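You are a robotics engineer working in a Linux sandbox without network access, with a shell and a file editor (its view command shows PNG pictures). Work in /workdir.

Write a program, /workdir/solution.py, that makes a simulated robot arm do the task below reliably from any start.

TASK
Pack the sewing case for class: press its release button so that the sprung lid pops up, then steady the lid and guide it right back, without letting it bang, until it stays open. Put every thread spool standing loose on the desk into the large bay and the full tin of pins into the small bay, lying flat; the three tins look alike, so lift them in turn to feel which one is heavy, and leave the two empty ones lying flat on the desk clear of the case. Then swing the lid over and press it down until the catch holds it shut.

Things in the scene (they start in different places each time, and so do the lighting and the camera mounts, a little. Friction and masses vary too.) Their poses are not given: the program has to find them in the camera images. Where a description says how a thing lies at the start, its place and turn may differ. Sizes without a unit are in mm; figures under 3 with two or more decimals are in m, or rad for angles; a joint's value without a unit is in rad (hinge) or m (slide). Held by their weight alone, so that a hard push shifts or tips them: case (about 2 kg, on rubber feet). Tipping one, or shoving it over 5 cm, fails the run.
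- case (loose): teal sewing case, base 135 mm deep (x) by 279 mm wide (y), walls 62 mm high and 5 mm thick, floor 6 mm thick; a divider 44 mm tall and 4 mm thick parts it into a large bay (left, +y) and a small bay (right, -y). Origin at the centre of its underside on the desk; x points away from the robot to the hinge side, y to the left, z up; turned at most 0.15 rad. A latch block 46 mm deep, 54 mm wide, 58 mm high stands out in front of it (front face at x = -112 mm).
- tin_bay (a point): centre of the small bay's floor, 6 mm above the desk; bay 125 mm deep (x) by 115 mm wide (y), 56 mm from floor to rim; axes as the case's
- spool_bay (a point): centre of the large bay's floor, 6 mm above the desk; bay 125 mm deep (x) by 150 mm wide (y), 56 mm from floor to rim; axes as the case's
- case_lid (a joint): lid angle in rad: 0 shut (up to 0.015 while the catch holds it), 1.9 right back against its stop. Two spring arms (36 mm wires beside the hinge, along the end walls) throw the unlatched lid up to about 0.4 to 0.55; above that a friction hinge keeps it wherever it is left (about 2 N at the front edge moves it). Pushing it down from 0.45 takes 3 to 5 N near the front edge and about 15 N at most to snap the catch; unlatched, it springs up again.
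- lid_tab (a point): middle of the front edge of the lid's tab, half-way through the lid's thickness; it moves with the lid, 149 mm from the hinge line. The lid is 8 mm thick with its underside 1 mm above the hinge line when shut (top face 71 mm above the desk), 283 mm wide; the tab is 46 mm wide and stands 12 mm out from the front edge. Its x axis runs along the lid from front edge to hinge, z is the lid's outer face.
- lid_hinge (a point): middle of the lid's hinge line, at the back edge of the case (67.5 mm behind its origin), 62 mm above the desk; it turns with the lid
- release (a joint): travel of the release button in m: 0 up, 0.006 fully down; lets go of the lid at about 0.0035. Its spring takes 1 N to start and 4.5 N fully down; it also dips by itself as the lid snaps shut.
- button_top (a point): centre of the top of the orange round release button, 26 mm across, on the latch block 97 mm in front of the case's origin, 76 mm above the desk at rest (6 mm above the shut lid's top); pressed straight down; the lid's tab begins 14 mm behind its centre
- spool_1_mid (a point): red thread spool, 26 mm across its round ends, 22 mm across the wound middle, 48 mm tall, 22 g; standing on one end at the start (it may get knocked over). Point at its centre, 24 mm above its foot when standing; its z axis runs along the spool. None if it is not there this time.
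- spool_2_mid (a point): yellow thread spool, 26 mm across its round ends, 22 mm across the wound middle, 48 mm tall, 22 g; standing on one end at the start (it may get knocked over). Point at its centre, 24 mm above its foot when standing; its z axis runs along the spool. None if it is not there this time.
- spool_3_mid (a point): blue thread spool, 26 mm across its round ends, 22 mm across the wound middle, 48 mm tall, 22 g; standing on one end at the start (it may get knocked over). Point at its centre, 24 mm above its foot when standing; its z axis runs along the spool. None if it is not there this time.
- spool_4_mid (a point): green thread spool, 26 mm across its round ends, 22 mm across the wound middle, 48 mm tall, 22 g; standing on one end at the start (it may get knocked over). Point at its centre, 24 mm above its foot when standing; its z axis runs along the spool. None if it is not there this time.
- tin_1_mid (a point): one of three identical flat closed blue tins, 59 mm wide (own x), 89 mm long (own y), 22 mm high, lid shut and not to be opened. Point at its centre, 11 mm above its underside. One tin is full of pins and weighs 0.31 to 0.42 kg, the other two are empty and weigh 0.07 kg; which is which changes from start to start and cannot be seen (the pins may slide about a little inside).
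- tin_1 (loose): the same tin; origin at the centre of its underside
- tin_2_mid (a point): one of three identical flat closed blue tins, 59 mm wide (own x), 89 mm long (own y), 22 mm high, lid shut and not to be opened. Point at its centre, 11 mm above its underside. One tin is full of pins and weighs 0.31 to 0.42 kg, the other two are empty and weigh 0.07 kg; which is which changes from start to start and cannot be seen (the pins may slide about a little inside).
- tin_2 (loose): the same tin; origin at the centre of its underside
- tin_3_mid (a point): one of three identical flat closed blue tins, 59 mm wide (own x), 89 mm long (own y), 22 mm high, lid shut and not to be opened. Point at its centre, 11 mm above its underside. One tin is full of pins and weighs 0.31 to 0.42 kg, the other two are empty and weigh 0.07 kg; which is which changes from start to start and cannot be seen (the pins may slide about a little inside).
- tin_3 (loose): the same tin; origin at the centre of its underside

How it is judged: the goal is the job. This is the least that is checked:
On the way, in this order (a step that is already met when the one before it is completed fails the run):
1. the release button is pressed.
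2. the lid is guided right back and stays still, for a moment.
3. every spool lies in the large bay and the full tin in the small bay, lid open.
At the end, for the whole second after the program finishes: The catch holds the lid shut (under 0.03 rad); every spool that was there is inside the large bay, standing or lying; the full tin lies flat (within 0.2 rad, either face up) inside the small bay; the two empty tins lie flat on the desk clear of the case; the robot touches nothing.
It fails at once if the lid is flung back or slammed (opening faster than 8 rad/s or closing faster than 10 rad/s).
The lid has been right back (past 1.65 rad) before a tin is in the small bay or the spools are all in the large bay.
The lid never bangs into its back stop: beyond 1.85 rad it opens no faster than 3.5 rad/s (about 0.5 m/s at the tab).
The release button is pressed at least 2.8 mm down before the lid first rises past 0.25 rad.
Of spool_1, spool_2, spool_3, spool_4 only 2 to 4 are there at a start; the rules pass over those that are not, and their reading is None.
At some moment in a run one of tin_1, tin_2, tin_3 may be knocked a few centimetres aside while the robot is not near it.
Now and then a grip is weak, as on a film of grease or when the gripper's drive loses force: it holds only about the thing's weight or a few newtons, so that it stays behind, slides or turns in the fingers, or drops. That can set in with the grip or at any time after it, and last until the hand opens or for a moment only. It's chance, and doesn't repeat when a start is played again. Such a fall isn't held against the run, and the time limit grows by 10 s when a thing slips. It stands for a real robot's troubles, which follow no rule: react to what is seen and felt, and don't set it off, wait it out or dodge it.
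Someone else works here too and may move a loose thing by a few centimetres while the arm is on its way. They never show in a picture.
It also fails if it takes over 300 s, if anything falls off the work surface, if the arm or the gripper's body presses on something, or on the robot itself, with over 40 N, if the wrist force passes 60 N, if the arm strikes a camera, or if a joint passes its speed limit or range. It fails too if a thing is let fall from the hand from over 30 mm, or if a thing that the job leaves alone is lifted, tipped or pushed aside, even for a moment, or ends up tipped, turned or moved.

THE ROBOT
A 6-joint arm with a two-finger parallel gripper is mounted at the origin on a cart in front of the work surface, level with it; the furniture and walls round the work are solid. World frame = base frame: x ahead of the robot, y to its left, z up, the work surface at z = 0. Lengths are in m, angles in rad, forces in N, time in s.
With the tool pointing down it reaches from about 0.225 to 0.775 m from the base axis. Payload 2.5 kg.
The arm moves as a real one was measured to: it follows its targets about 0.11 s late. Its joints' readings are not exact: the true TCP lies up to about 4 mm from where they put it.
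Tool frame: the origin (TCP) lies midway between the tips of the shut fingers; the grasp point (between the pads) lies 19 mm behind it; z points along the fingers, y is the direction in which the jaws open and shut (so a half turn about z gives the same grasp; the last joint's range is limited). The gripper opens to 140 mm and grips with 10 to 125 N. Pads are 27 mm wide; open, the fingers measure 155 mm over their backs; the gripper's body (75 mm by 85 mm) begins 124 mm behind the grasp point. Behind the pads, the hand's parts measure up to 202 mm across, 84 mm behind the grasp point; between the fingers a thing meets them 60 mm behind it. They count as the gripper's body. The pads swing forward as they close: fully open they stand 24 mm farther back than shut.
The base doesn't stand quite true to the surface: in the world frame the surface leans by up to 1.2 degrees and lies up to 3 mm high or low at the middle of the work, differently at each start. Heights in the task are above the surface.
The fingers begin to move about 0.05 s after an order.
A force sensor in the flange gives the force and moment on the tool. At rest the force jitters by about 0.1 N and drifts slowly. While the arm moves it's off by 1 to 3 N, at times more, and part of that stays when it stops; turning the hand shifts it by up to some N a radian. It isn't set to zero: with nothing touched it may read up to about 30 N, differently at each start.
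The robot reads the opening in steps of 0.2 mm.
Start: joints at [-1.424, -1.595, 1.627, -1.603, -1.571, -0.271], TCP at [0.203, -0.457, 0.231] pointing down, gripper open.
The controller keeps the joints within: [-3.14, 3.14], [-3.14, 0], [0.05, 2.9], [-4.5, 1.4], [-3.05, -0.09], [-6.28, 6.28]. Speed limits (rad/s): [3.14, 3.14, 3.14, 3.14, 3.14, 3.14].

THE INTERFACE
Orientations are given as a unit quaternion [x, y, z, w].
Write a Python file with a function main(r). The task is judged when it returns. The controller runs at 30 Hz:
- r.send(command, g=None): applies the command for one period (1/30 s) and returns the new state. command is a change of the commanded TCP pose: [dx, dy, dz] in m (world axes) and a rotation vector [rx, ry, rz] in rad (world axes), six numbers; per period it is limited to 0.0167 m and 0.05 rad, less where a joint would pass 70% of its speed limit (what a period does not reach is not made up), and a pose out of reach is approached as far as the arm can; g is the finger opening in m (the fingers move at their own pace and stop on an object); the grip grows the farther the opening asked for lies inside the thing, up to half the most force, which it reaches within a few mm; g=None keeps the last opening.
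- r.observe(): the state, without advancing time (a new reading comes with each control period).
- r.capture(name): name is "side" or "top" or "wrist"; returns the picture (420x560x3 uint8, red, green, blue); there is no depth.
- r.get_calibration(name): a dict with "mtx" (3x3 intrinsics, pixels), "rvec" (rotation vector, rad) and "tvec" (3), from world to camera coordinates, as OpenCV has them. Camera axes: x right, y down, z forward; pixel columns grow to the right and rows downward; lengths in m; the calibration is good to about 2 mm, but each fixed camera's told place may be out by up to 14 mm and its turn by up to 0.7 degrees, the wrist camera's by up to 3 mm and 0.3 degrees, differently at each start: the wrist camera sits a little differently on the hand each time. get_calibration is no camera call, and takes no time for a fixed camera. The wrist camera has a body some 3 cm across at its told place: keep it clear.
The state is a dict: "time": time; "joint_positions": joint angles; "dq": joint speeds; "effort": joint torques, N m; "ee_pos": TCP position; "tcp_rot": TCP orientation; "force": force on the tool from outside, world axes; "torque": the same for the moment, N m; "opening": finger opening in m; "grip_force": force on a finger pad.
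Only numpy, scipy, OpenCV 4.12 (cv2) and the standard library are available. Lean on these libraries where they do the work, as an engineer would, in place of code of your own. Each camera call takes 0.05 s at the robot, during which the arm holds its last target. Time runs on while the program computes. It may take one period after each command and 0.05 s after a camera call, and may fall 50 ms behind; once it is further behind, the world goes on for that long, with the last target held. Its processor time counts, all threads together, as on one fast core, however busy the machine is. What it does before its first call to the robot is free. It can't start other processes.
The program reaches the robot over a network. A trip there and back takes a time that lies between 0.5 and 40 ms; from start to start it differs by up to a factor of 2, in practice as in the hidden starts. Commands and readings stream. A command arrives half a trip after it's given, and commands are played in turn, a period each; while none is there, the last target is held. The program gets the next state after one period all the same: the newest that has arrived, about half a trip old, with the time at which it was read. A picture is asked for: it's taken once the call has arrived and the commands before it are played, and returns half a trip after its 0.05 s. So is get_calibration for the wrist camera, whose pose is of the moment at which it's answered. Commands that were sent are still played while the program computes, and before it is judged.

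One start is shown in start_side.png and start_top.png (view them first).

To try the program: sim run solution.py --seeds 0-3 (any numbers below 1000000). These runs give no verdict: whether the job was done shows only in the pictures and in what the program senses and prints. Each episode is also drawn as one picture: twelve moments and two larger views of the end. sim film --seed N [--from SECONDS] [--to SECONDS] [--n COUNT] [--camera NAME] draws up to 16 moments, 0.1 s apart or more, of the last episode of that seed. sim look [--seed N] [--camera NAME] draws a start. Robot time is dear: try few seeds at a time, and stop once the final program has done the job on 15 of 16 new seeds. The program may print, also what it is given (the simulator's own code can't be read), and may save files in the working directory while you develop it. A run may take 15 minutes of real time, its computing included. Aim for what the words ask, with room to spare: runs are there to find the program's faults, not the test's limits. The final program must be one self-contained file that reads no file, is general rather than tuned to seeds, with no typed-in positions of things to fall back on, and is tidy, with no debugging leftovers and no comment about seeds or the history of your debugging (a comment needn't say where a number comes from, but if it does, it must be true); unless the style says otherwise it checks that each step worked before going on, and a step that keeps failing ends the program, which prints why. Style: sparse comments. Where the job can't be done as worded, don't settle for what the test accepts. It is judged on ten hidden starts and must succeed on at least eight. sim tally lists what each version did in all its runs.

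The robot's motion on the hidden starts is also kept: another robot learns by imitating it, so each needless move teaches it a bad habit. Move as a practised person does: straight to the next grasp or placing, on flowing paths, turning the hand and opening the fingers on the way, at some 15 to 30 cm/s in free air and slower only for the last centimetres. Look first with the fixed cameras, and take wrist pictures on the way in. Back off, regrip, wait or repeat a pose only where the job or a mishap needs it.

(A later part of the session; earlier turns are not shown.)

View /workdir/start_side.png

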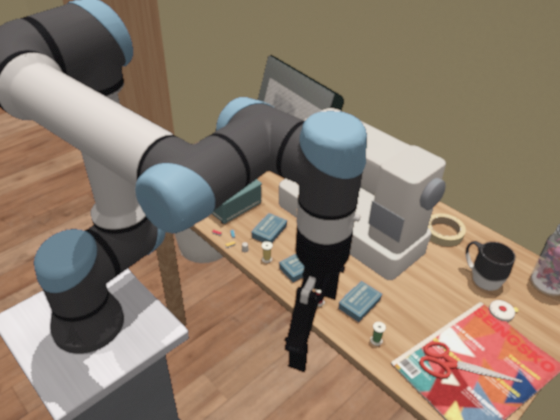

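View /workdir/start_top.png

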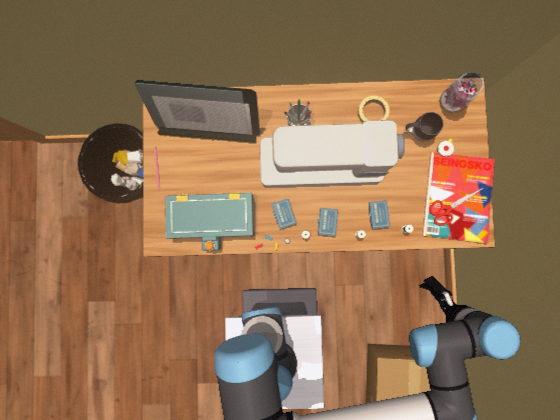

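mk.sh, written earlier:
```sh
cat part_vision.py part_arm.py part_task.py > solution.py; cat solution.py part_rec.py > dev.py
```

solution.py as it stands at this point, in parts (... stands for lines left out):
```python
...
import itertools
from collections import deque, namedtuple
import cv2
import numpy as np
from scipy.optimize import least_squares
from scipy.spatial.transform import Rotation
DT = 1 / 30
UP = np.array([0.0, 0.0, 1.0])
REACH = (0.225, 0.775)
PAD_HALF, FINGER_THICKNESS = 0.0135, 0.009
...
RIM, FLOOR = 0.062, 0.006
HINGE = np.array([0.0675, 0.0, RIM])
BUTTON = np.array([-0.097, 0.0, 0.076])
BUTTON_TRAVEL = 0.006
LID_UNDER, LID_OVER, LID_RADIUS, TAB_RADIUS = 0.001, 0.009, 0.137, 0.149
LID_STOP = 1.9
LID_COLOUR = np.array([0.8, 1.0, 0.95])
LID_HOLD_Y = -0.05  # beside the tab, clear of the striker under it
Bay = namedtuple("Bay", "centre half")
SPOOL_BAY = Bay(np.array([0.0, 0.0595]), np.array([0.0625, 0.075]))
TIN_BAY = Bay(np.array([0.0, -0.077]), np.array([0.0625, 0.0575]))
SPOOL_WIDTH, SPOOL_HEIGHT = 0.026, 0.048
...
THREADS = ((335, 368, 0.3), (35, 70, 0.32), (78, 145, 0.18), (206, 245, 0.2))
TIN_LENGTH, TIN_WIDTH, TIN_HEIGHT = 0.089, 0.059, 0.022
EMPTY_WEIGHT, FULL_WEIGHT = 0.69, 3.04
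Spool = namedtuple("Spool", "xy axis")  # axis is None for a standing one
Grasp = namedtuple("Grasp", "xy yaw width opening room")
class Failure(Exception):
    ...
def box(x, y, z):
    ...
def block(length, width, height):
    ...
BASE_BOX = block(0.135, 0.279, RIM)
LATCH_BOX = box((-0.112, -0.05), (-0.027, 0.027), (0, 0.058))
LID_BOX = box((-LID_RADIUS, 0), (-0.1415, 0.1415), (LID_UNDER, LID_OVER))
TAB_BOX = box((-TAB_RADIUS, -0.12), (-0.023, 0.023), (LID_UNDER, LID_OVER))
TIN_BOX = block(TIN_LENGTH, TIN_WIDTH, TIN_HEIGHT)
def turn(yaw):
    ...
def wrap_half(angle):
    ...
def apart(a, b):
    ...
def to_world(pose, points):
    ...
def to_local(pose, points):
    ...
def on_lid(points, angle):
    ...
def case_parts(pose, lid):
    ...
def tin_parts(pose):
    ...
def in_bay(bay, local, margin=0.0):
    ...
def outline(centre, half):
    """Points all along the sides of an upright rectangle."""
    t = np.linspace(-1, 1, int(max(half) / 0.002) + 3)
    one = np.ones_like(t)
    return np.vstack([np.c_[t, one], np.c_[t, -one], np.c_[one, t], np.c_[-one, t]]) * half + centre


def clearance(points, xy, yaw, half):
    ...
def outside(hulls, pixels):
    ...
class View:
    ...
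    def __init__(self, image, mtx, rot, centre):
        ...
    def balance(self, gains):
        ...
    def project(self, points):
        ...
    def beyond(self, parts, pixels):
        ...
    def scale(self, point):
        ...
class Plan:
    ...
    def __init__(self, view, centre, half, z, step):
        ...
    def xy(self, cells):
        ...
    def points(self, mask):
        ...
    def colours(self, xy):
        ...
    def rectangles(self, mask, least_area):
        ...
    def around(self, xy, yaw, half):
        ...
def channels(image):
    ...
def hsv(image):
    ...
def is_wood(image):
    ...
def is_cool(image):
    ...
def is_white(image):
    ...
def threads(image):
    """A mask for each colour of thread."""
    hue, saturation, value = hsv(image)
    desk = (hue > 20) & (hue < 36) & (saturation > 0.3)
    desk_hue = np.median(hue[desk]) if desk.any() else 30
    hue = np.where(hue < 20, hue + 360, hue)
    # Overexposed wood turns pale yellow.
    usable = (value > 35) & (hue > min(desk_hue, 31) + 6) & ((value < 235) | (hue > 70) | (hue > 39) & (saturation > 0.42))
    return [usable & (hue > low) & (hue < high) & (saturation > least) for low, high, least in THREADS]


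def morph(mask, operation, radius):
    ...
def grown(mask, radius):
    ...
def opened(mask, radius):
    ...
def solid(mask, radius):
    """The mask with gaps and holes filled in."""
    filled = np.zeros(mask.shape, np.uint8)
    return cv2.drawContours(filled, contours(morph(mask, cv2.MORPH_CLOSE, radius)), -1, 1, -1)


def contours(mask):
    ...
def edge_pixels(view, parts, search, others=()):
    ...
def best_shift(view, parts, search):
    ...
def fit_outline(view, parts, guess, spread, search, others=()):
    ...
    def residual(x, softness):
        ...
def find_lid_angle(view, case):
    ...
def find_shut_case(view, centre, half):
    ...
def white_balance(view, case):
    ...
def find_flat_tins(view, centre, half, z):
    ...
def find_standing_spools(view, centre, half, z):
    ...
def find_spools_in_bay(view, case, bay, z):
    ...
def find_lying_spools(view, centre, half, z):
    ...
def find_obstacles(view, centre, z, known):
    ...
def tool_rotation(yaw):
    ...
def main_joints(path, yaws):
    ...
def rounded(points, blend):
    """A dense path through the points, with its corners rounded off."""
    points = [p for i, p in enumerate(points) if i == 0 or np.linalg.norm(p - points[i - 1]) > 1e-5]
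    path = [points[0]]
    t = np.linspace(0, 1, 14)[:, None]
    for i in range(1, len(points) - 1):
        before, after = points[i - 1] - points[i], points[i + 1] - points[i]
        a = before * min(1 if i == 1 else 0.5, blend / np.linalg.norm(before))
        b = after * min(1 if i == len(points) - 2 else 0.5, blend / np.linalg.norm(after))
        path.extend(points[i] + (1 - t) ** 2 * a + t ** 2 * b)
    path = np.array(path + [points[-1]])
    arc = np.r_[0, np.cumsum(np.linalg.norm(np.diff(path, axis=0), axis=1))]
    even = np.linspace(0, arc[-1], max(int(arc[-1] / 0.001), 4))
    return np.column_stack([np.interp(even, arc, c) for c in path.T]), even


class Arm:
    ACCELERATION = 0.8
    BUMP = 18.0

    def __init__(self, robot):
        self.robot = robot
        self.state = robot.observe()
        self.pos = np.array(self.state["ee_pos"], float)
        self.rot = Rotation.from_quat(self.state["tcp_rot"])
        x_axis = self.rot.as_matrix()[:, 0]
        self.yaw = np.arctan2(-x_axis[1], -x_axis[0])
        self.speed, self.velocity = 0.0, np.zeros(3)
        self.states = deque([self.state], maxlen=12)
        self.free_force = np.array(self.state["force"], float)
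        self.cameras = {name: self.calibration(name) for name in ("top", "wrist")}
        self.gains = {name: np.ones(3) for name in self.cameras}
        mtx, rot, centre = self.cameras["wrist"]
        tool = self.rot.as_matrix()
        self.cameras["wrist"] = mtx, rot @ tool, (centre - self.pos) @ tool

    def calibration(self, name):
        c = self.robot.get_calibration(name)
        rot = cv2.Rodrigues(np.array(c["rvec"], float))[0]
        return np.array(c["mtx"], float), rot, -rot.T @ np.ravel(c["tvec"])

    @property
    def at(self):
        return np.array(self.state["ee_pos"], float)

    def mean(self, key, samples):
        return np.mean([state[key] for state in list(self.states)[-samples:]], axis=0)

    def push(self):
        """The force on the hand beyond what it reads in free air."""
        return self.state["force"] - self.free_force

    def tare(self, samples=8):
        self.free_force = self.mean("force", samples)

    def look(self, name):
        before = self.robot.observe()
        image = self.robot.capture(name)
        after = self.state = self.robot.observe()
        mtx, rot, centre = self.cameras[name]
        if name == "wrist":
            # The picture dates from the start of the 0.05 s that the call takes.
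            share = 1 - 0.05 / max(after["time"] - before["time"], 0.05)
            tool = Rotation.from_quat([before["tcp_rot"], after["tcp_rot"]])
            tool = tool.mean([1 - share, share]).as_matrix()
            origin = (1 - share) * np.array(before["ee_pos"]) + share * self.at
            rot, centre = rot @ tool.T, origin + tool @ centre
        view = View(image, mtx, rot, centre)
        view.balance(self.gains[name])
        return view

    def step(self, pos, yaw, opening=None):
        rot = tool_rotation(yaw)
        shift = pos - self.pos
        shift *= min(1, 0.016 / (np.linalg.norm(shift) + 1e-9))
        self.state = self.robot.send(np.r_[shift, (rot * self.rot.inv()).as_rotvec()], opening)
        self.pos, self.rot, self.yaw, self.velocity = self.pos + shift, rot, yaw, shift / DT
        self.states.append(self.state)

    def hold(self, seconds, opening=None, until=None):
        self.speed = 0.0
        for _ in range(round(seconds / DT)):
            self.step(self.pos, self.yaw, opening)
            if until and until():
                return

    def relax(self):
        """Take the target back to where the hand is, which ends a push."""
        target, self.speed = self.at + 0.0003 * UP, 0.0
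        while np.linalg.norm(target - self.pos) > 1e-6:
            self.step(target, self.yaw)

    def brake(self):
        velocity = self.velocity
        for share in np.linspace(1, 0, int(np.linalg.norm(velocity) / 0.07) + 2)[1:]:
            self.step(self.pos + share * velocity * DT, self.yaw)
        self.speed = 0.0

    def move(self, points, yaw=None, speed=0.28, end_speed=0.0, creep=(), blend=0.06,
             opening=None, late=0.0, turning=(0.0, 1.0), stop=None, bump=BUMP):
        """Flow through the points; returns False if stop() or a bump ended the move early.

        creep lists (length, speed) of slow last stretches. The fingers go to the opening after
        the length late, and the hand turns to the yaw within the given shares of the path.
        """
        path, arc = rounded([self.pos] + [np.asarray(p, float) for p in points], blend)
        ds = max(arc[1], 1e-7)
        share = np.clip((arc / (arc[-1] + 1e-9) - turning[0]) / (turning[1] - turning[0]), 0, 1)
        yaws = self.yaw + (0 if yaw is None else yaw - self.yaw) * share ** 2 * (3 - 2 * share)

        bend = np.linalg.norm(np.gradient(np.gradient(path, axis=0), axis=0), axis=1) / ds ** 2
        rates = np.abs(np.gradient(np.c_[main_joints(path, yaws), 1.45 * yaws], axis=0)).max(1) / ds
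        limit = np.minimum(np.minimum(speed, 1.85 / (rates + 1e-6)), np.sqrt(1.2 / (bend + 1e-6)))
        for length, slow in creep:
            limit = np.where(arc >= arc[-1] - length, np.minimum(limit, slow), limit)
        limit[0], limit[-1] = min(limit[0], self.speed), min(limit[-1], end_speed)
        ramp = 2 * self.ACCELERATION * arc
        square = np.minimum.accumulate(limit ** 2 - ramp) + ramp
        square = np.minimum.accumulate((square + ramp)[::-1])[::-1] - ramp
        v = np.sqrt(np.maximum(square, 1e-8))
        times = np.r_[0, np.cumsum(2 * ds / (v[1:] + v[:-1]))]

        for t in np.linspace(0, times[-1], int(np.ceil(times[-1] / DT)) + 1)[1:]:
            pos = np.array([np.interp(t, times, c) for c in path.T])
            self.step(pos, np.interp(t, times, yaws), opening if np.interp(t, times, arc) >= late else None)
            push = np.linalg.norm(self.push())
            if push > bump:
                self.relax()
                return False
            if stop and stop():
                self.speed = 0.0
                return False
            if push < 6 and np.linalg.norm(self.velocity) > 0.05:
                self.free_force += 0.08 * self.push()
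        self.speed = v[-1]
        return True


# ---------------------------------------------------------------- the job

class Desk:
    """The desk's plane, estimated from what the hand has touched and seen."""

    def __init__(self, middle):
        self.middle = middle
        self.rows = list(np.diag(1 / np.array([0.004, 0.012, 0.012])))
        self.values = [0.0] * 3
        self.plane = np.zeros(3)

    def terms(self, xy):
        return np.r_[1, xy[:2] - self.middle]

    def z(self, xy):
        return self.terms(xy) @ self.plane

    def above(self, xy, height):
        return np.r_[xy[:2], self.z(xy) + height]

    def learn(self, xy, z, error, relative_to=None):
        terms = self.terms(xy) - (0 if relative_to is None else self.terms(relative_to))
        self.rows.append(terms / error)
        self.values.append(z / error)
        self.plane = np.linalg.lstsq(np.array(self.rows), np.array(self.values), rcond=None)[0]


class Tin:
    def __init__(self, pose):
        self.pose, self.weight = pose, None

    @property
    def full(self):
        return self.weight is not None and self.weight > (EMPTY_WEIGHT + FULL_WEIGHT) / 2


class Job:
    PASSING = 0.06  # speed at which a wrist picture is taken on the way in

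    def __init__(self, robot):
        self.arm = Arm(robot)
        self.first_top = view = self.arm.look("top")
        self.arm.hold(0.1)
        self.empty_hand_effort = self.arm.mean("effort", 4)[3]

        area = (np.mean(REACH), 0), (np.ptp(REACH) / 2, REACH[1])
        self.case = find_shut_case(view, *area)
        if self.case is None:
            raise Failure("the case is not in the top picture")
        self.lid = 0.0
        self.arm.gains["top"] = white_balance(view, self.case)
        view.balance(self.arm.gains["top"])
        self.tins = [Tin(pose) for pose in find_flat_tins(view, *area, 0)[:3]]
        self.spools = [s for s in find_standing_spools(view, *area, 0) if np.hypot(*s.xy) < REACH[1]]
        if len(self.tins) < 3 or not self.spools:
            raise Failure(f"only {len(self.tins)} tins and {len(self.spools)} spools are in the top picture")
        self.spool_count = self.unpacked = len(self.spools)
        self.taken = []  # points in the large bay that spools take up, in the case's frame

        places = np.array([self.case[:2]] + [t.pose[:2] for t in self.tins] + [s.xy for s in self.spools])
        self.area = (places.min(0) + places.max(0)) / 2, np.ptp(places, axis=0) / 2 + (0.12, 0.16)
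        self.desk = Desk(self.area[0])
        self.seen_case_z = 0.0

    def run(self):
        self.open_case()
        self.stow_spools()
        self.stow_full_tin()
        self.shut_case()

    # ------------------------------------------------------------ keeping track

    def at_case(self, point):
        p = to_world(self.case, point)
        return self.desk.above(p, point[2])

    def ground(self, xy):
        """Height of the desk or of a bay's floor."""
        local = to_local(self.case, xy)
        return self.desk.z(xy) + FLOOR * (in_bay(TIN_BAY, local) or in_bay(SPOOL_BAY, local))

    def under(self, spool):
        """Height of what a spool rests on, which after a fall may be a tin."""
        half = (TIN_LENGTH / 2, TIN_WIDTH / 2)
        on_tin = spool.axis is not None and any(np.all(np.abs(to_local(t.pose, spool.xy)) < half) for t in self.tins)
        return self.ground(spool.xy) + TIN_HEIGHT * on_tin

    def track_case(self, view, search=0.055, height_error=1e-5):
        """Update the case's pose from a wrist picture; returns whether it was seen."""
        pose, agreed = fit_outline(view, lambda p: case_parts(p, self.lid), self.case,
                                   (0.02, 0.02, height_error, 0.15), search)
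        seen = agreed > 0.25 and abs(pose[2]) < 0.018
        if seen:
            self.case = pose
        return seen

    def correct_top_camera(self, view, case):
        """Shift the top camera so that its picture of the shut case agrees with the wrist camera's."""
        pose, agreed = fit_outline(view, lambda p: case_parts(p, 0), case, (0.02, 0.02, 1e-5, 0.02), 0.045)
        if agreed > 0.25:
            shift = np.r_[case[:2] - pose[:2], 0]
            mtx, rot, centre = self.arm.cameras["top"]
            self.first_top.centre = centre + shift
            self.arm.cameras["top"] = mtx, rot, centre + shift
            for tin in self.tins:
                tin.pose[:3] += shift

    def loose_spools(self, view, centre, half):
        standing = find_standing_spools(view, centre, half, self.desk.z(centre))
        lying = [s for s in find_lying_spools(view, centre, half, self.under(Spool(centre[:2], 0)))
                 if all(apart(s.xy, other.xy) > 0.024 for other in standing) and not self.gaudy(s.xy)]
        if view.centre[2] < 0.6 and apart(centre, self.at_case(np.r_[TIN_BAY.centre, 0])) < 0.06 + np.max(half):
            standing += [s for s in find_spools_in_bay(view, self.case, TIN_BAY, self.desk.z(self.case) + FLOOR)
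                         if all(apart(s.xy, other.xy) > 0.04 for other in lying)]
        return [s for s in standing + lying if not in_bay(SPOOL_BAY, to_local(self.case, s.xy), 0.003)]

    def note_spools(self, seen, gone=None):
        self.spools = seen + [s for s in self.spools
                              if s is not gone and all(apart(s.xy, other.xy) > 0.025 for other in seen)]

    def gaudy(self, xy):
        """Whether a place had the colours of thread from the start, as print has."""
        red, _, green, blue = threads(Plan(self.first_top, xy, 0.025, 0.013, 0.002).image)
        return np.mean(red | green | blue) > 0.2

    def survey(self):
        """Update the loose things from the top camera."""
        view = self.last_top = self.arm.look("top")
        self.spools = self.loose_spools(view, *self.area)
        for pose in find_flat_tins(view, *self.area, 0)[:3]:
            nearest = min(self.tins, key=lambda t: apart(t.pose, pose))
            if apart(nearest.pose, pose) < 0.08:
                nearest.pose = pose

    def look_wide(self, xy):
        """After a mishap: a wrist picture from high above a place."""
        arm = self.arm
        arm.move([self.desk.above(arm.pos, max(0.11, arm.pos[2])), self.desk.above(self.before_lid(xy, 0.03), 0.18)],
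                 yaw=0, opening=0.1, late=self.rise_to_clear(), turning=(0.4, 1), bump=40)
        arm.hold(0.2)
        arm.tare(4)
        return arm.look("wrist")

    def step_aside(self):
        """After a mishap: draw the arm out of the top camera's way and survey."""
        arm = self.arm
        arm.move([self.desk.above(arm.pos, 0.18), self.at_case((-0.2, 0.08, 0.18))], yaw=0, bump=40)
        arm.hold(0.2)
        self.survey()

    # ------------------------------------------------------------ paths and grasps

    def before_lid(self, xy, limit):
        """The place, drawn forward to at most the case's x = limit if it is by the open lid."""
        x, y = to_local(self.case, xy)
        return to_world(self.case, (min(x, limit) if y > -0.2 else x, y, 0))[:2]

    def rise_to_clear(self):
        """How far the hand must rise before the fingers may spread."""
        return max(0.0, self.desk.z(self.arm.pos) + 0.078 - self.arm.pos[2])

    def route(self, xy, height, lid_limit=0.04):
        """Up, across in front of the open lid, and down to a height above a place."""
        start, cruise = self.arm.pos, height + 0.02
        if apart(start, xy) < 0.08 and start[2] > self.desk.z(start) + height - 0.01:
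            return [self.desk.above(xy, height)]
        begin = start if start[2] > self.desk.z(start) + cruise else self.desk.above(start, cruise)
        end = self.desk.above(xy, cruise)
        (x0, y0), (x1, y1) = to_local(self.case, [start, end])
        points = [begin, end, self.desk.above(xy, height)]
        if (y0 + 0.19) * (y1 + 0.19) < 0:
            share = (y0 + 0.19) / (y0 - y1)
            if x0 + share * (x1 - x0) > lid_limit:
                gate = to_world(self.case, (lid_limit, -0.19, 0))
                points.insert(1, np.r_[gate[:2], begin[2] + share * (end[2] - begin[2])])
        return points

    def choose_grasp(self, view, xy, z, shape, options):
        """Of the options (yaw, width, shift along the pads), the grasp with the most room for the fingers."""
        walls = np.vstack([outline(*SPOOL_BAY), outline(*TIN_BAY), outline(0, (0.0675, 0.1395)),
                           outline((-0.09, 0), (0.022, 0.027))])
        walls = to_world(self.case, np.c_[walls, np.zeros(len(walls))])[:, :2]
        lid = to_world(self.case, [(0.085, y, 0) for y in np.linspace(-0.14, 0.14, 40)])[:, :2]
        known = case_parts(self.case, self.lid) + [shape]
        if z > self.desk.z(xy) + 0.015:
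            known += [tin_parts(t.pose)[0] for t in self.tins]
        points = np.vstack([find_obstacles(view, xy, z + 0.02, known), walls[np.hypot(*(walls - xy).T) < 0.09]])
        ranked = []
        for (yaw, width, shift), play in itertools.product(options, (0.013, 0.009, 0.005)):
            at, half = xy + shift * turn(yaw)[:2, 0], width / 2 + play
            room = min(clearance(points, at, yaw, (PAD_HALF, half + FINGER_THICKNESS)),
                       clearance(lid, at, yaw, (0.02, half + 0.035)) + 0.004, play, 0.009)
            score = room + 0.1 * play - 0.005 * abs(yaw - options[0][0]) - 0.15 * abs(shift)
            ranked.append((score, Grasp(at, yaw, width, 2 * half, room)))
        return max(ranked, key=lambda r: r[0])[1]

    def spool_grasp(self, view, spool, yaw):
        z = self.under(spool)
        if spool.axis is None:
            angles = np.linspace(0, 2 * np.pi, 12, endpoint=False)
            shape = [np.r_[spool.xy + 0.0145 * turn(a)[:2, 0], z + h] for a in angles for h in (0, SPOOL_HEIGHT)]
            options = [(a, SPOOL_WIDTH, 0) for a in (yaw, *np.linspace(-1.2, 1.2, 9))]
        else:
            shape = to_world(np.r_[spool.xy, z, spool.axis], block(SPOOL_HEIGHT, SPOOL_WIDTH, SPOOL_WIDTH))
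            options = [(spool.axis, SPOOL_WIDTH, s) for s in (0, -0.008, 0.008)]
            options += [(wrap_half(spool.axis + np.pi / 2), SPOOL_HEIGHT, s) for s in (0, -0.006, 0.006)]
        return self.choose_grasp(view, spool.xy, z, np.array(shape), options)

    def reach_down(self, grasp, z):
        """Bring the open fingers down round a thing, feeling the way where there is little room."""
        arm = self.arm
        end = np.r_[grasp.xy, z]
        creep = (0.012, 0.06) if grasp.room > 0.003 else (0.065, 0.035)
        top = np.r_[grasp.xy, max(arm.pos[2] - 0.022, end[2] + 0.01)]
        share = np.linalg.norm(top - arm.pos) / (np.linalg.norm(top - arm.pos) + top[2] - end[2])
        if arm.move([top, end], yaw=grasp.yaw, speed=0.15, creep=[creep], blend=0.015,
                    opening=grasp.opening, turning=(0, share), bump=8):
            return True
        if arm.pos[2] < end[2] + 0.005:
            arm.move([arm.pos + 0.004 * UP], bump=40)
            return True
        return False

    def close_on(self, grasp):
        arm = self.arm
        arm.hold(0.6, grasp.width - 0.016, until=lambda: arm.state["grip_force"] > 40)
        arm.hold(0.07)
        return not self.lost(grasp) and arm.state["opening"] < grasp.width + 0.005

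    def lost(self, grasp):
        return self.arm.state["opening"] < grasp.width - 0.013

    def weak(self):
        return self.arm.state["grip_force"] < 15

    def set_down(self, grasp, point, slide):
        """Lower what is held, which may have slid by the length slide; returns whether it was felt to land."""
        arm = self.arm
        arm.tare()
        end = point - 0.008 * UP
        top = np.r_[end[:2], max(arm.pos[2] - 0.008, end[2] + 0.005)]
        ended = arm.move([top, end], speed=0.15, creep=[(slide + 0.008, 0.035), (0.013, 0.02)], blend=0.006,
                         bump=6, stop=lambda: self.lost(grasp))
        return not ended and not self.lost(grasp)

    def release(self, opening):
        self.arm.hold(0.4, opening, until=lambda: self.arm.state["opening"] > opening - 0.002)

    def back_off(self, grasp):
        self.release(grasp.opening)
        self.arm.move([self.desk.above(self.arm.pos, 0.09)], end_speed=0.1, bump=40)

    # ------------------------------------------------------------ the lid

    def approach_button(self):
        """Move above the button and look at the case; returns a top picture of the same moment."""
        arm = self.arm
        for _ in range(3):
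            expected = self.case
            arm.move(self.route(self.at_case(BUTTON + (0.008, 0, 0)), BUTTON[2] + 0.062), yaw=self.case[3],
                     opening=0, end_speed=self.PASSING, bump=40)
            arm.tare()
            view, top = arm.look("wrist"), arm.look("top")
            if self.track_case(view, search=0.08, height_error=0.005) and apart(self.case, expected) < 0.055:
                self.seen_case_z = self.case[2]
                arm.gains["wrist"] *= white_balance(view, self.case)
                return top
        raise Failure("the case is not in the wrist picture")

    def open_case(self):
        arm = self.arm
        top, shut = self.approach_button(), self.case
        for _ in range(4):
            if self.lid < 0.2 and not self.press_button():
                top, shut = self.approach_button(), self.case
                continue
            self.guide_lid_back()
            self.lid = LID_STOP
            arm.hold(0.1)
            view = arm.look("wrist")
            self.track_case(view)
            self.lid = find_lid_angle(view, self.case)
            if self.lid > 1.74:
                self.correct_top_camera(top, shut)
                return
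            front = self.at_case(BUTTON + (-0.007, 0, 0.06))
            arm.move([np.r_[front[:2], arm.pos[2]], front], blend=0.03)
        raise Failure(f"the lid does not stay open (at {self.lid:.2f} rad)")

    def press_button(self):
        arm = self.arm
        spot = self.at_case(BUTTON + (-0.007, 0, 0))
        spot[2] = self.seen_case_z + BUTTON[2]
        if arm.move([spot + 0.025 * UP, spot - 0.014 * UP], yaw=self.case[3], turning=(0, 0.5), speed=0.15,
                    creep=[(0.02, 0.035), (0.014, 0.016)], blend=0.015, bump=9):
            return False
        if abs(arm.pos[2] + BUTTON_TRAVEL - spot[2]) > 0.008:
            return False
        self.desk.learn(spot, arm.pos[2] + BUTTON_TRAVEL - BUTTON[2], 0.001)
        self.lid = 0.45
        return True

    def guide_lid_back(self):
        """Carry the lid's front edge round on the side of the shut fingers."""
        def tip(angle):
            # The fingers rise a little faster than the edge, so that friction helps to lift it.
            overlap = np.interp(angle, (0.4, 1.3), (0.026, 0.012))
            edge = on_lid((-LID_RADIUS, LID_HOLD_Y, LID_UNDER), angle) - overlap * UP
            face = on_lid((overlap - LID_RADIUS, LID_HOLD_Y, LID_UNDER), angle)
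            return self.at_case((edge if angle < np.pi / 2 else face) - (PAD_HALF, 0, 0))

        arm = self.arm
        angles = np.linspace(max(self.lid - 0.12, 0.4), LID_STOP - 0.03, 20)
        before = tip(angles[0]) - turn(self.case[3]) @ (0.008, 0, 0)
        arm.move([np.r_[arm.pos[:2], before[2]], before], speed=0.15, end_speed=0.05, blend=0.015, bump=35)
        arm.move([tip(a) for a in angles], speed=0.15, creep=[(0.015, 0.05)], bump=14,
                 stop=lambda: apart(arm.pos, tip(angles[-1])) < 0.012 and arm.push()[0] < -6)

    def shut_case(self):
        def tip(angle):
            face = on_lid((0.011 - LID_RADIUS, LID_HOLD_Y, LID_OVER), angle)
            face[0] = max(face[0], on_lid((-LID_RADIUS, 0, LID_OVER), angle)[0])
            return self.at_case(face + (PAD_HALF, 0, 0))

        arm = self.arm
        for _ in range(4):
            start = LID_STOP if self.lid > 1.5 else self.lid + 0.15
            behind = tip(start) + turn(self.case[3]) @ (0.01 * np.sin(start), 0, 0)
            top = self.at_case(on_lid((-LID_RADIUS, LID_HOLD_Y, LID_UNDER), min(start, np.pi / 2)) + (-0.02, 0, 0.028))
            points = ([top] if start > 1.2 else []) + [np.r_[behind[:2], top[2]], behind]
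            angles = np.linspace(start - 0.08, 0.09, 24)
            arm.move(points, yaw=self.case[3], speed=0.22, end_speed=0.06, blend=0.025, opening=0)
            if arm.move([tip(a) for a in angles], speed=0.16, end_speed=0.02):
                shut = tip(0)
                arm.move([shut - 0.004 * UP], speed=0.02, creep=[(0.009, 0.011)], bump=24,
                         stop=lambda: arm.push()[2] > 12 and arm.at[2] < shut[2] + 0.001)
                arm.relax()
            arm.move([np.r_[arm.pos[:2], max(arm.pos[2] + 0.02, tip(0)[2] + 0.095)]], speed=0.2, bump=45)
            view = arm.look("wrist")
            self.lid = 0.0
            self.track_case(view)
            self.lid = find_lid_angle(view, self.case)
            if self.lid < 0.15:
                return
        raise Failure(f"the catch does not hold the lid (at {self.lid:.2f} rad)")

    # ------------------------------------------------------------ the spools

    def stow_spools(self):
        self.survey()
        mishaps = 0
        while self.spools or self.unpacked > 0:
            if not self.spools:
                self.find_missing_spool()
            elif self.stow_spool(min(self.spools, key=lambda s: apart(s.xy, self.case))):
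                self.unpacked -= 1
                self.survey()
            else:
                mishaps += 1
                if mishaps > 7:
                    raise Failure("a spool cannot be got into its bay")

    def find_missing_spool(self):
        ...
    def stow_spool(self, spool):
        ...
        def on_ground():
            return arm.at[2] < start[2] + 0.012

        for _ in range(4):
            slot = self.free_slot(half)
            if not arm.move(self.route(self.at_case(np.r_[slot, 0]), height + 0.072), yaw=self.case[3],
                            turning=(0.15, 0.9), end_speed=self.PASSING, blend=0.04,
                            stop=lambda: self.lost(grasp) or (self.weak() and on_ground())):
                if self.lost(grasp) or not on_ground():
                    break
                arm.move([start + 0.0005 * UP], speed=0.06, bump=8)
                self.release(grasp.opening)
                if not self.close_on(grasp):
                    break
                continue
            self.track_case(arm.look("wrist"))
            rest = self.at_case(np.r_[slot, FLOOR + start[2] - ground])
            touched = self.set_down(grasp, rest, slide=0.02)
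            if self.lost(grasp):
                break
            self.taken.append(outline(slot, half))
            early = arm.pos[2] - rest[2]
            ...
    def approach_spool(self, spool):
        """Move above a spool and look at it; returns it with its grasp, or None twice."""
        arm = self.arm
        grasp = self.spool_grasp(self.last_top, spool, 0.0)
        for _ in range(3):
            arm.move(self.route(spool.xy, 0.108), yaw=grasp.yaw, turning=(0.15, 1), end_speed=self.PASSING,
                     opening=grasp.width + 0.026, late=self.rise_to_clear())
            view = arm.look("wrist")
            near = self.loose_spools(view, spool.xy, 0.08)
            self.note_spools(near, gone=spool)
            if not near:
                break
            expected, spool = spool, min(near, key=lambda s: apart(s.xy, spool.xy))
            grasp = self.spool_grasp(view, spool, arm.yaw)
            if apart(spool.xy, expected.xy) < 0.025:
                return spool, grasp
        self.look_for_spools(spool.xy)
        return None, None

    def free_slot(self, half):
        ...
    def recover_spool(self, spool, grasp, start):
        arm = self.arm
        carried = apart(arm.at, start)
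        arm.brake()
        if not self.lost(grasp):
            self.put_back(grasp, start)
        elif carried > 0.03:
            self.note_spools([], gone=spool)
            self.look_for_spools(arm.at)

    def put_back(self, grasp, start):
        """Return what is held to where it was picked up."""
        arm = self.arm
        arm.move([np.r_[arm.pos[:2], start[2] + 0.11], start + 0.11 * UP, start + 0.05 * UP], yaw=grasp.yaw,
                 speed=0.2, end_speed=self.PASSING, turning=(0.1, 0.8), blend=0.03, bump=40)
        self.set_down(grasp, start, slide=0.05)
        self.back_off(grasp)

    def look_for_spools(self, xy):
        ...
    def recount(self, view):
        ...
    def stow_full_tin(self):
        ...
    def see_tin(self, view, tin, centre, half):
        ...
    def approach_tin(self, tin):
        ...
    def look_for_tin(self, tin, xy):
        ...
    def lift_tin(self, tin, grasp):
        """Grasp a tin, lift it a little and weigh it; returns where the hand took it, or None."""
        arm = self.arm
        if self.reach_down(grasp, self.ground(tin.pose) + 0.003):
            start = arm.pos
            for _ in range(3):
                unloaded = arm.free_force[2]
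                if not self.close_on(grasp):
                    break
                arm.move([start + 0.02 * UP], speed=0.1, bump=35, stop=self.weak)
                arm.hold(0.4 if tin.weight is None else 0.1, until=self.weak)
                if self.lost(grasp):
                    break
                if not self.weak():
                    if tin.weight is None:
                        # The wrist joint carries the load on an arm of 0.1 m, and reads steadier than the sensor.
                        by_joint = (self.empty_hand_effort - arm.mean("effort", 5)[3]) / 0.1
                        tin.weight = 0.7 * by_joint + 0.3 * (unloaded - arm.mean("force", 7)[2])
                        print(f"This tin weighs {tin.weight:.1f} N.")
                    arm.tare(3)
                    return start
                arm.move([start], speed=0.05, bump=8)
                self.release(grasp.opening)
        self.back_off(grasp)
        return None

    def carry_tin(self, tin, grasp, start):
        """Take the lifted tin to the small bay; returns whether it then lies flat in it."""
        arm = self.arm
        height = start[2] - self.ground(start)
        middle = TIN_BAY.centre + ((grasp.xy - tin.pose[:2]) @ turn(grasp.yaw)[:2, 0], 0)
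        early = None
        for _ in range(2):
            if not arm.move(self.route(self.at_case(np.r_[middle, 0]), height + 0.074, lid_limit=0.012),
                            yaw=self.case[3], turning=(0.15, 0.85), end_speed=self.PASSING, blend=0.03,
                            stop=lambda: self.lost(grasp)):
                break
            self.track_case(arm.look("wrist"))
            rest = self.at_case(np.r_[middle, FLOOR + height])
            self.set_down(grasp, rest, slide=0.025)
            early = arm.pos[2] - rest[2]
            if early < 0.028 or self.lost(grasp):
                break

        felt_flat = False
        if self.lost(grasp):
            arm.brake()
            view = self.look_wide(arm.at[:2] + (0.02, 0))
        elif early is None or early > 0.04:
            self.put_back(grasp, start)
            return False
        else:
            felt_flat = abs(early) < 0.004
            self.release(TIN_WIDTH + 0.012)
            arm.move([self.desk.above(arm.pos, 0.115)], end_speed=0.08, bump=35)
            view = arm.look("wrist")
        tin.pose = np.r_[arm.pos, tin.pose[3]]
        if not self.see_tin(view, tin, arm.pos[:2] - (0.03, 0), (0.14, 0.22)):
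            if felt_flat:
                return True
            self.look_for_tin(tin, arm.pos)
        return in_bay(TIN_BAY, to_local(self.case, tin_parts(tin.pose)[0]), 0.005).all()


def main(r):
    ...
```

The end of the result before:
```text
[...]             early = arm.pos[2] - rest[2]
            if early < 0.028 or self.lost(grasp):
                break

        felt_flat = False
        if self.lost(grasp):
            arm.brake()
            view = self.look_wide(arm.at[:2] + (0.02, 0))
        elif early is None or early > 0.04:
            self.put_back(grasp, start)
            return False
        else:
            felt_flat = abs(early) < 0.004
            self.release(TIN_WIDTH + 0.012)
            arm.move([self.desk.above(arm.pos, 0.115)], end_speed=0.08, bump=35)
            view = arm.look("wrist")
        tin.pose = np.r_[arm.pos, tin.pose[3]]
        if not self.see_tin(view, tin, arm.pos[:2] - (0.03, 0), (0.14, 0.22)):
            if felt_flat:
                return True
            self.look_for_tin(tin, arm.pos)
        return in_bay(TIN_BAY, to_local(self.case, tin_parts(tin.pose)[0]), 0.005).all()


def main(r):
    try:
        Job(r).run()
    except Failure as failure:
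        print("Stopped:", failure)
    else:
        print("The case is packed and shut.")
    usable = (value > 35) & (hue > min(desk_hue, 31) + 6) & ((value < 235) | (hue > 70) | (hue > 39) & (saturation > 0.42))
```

```bash
cd /workdir; python3 - <<'E'
def rep(a,b,n=1):
    global s
    assert s.count(a)>=1,a
    s=s.replace(a,b)
s=open('part_vision.py').read()
rep('''    # Overexposed wood turns pale yellow.
    usable = (value > 35) & (hue > min(desk_hue, 31) + 6) & ((value < 235) | (hue > 70) | (hue > 39) & (saturation > 0.42))
''','''    overexposed_wood = (value >= 235) & (hue <= 70) & ((hue <= 39) | (saturation <= 0.42))
    usable = (value > 35) & (hue > min(desk_hue, 31) + 6) & ~overexposed_wood
''')
rep('''    """A mask for each colour of thread."""\n''','')
rep('''    """The mask with gaps and holes filled in."""\n''','')
rep('''    """Points all along the sides of an upright rectangle."""''','''    """Points all along the sides of a rectangle."""''')
open('part_vision.py','w').write(s)
s=open('part_task.py').read()
rep("self.first_top = view = self.arm","self.first_top = self.last_top = view = self.arm")
rep("    def loose_spools(self, view, centre, half):","    def loose_spools(self, view, centre, half, close_up=True):")
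rep("if view.centre[2] < 0.6 and","if close_up and")
rep("self.loose_spools(view, *self.area)","self.loose_spools(view, *self.area, close_up=False)")
rep('''        """Update the loose things from the top camera."""\n''','')
rep('''        """Height of the desk or of a bay's floor."""\n''','')
rep('''        """Return what is held to where it was picked up."""\n''','''        print("The way is blocked; putting the thing back.")\n''')
rep('''        print("The way is blocked; putting the thing back.")
        arm = self.arm
''','''        arm = self.arm
        print("The way is blocked; putting the thing back.")
''')
rep('''                arm.move([start + 0.0005 * UP], speed=0.06, bump=8)
                self.release(grasp.opening)
''','''                self.let_go_again(grasp, start)
''')
rep('''                arm.move([start], speed=0.05, bump=8)
                self.release(grasp.opening)
''','''                self.let_go_again(grasp, start)
''')
rep('''    def back_off(self, grasp):
''','''    def let_go_again(self, grasp, start):
        print("The grip is weak; gripping again.")
        self.arm.move([start], speed=0.05, bump=8)
        self.release(grasp.opening)

    def back_off(self, grasp):
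        print("No hold; backing off.")
''')
rep('''            self.put_back(grasp, start)
        elif carried > 0.03:
''','''            self.put_back(grasp, start)
            return
        print("The spool slipped out of the fingers.")
        if carried > 0.03:
''')
rep('''        if self.lost(grasp):
            arm.brake()
''','''        if self.lost(grasp):
            print("The tin slipped out of the fingers.")
            arm.brake()
''')
rep('''            if self.lid > 1.74:
''','''            print(f"The lid stands at {self.lid:.2f} rad.")
            if self.lid > 1.74:
''')
rep('''        self.look_for_spools(spool.xy)
''','''        print("The spool is not where it was seen.")
        self.look_for_spools(spool.xy)
''')
rep('''    # ------------------------------------------------------------ the spools
''','''    # ------------------------------------------------------------ the spools
''')
rep('''                    raise Failure("a spool cannot be got into its bay")
''','''                    raise Failure("a spool cannot be got into its bay")
        print(f"All {self.spool_count} spools are in the large bay.")
''')
open('part_task.py','w').write(s)
E
sh mk.sh; awk 'length>120' solution.py; sim run solution.py --seeds 101-106
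```

```text
seed 101: stopped at 7.92 s: the arm or the gripper's body pressed on something with over 40 N (gripper body on sewing_machine_c2) (7.92 s, 0.07 s of it while the program computed)
  peaks (forces smoothed over 0.04 s; joint_speed as a share of its limit): {'wrist_N': 44.83, 'joint_speed': 0.58}
  printed:
    The lid stands at 1.89 rad.
seed 102: ran (44.58 s, 0.07 s of it while the program computed)
  peaks (forces smoothed over 0.04 s; joint_speed as a share of its limit): {'wrist_N': 21.18, 'joint_speed': 0.58}; upsets: ['spool_1 was moved 26 mm at 8.3 s', 'tin_2 knocked at 11.6 s']
  printed:
    The lid stands at 1.89 rad.
    All 3 spools are in the large bay.
    This tin weighs 3.6 N.
    The case is packed and shut.
seed 103: ran (53.42 s, 0.07 s of it while the program computed)
  peaks (forces smoothed over 0.04 s; joint_speed as a share of its limit): {'wrist_N': 22.39, 'joint_speed': 0.58}; upsets: ['spool_1 was moved 18 mm at 1.5 s', 'tin_2 knocked at 27.1 s']
  printed:
    The lid stands at 1.89 rad.
    All 4 spools are in the large bay.
    This tin weighs 3.8 N.
    The case is packed and shut.
seed 104: ran (58.2 s, 0.12 s of it while the program computed)
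  peaks (forces smoothed over 0.04 s; joint_speed as a share of its limit): {'wrist_N': 24.78, 'joint_speed': 0.58}; upsets: ['tin_1 knocked at 31.0 s']
  printed:
    The lid stands at 1.89 rad.
    All 4 spools are in the large bay.
    This tin weighs 0.7 N.
    This tin weighs 3.9 N.
    The case is packed and shut.
seed 105: ran (47.09 s, 0.05 s of it while the program computed)
  peaks (forces smoothed over 0.04 s; joint_speed as a share of its limit): {'wrist_N': 23.31, 'joint_speed': 0.58}; upsets: ['spool_1 was moved 29 mm at 8.7 s', 'tin_2 knocked at 37.9 s']
  printed:
    The lid stands at 1.89 rad.
    All 2 spools are in the large bay.
    This tin weighs 1.0 N.
    This tin weighs 0.9 N.
    This tin weighs 4.1 N.
    The case is packed and shut.
seed 106: ran (41.12 s, 0.05 s of it while the program computed)
  peaks (forces smoothed over 0.04 s; joint_speed as a share of its limit): {'wrist_N': 24.53, 'joint_speed': 0.59}
  printed:
    The lid stands at 1.89 rad.
    All 2 spools are in the large bay.
    This tin weighs 0.7 N.
    This tin weighs 3.5 N.
    The case is packed and shut.
seed 101 drawn, picture: /workdir/pics/film_23_101.png
seed 102 drawn, picture: /workdir/pics/film_23_102.png
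seed 103 drawn, picture: /workdir/pics/film_23_103.png
seed 104 drawn, picture: /workdir/pics/film_23_104.png
seed 105 drawn, picture: /workdir/pics/film_23_105.png
seed 106 drawn, picture: /workdir/pics/film_23_106.png
6 run
```

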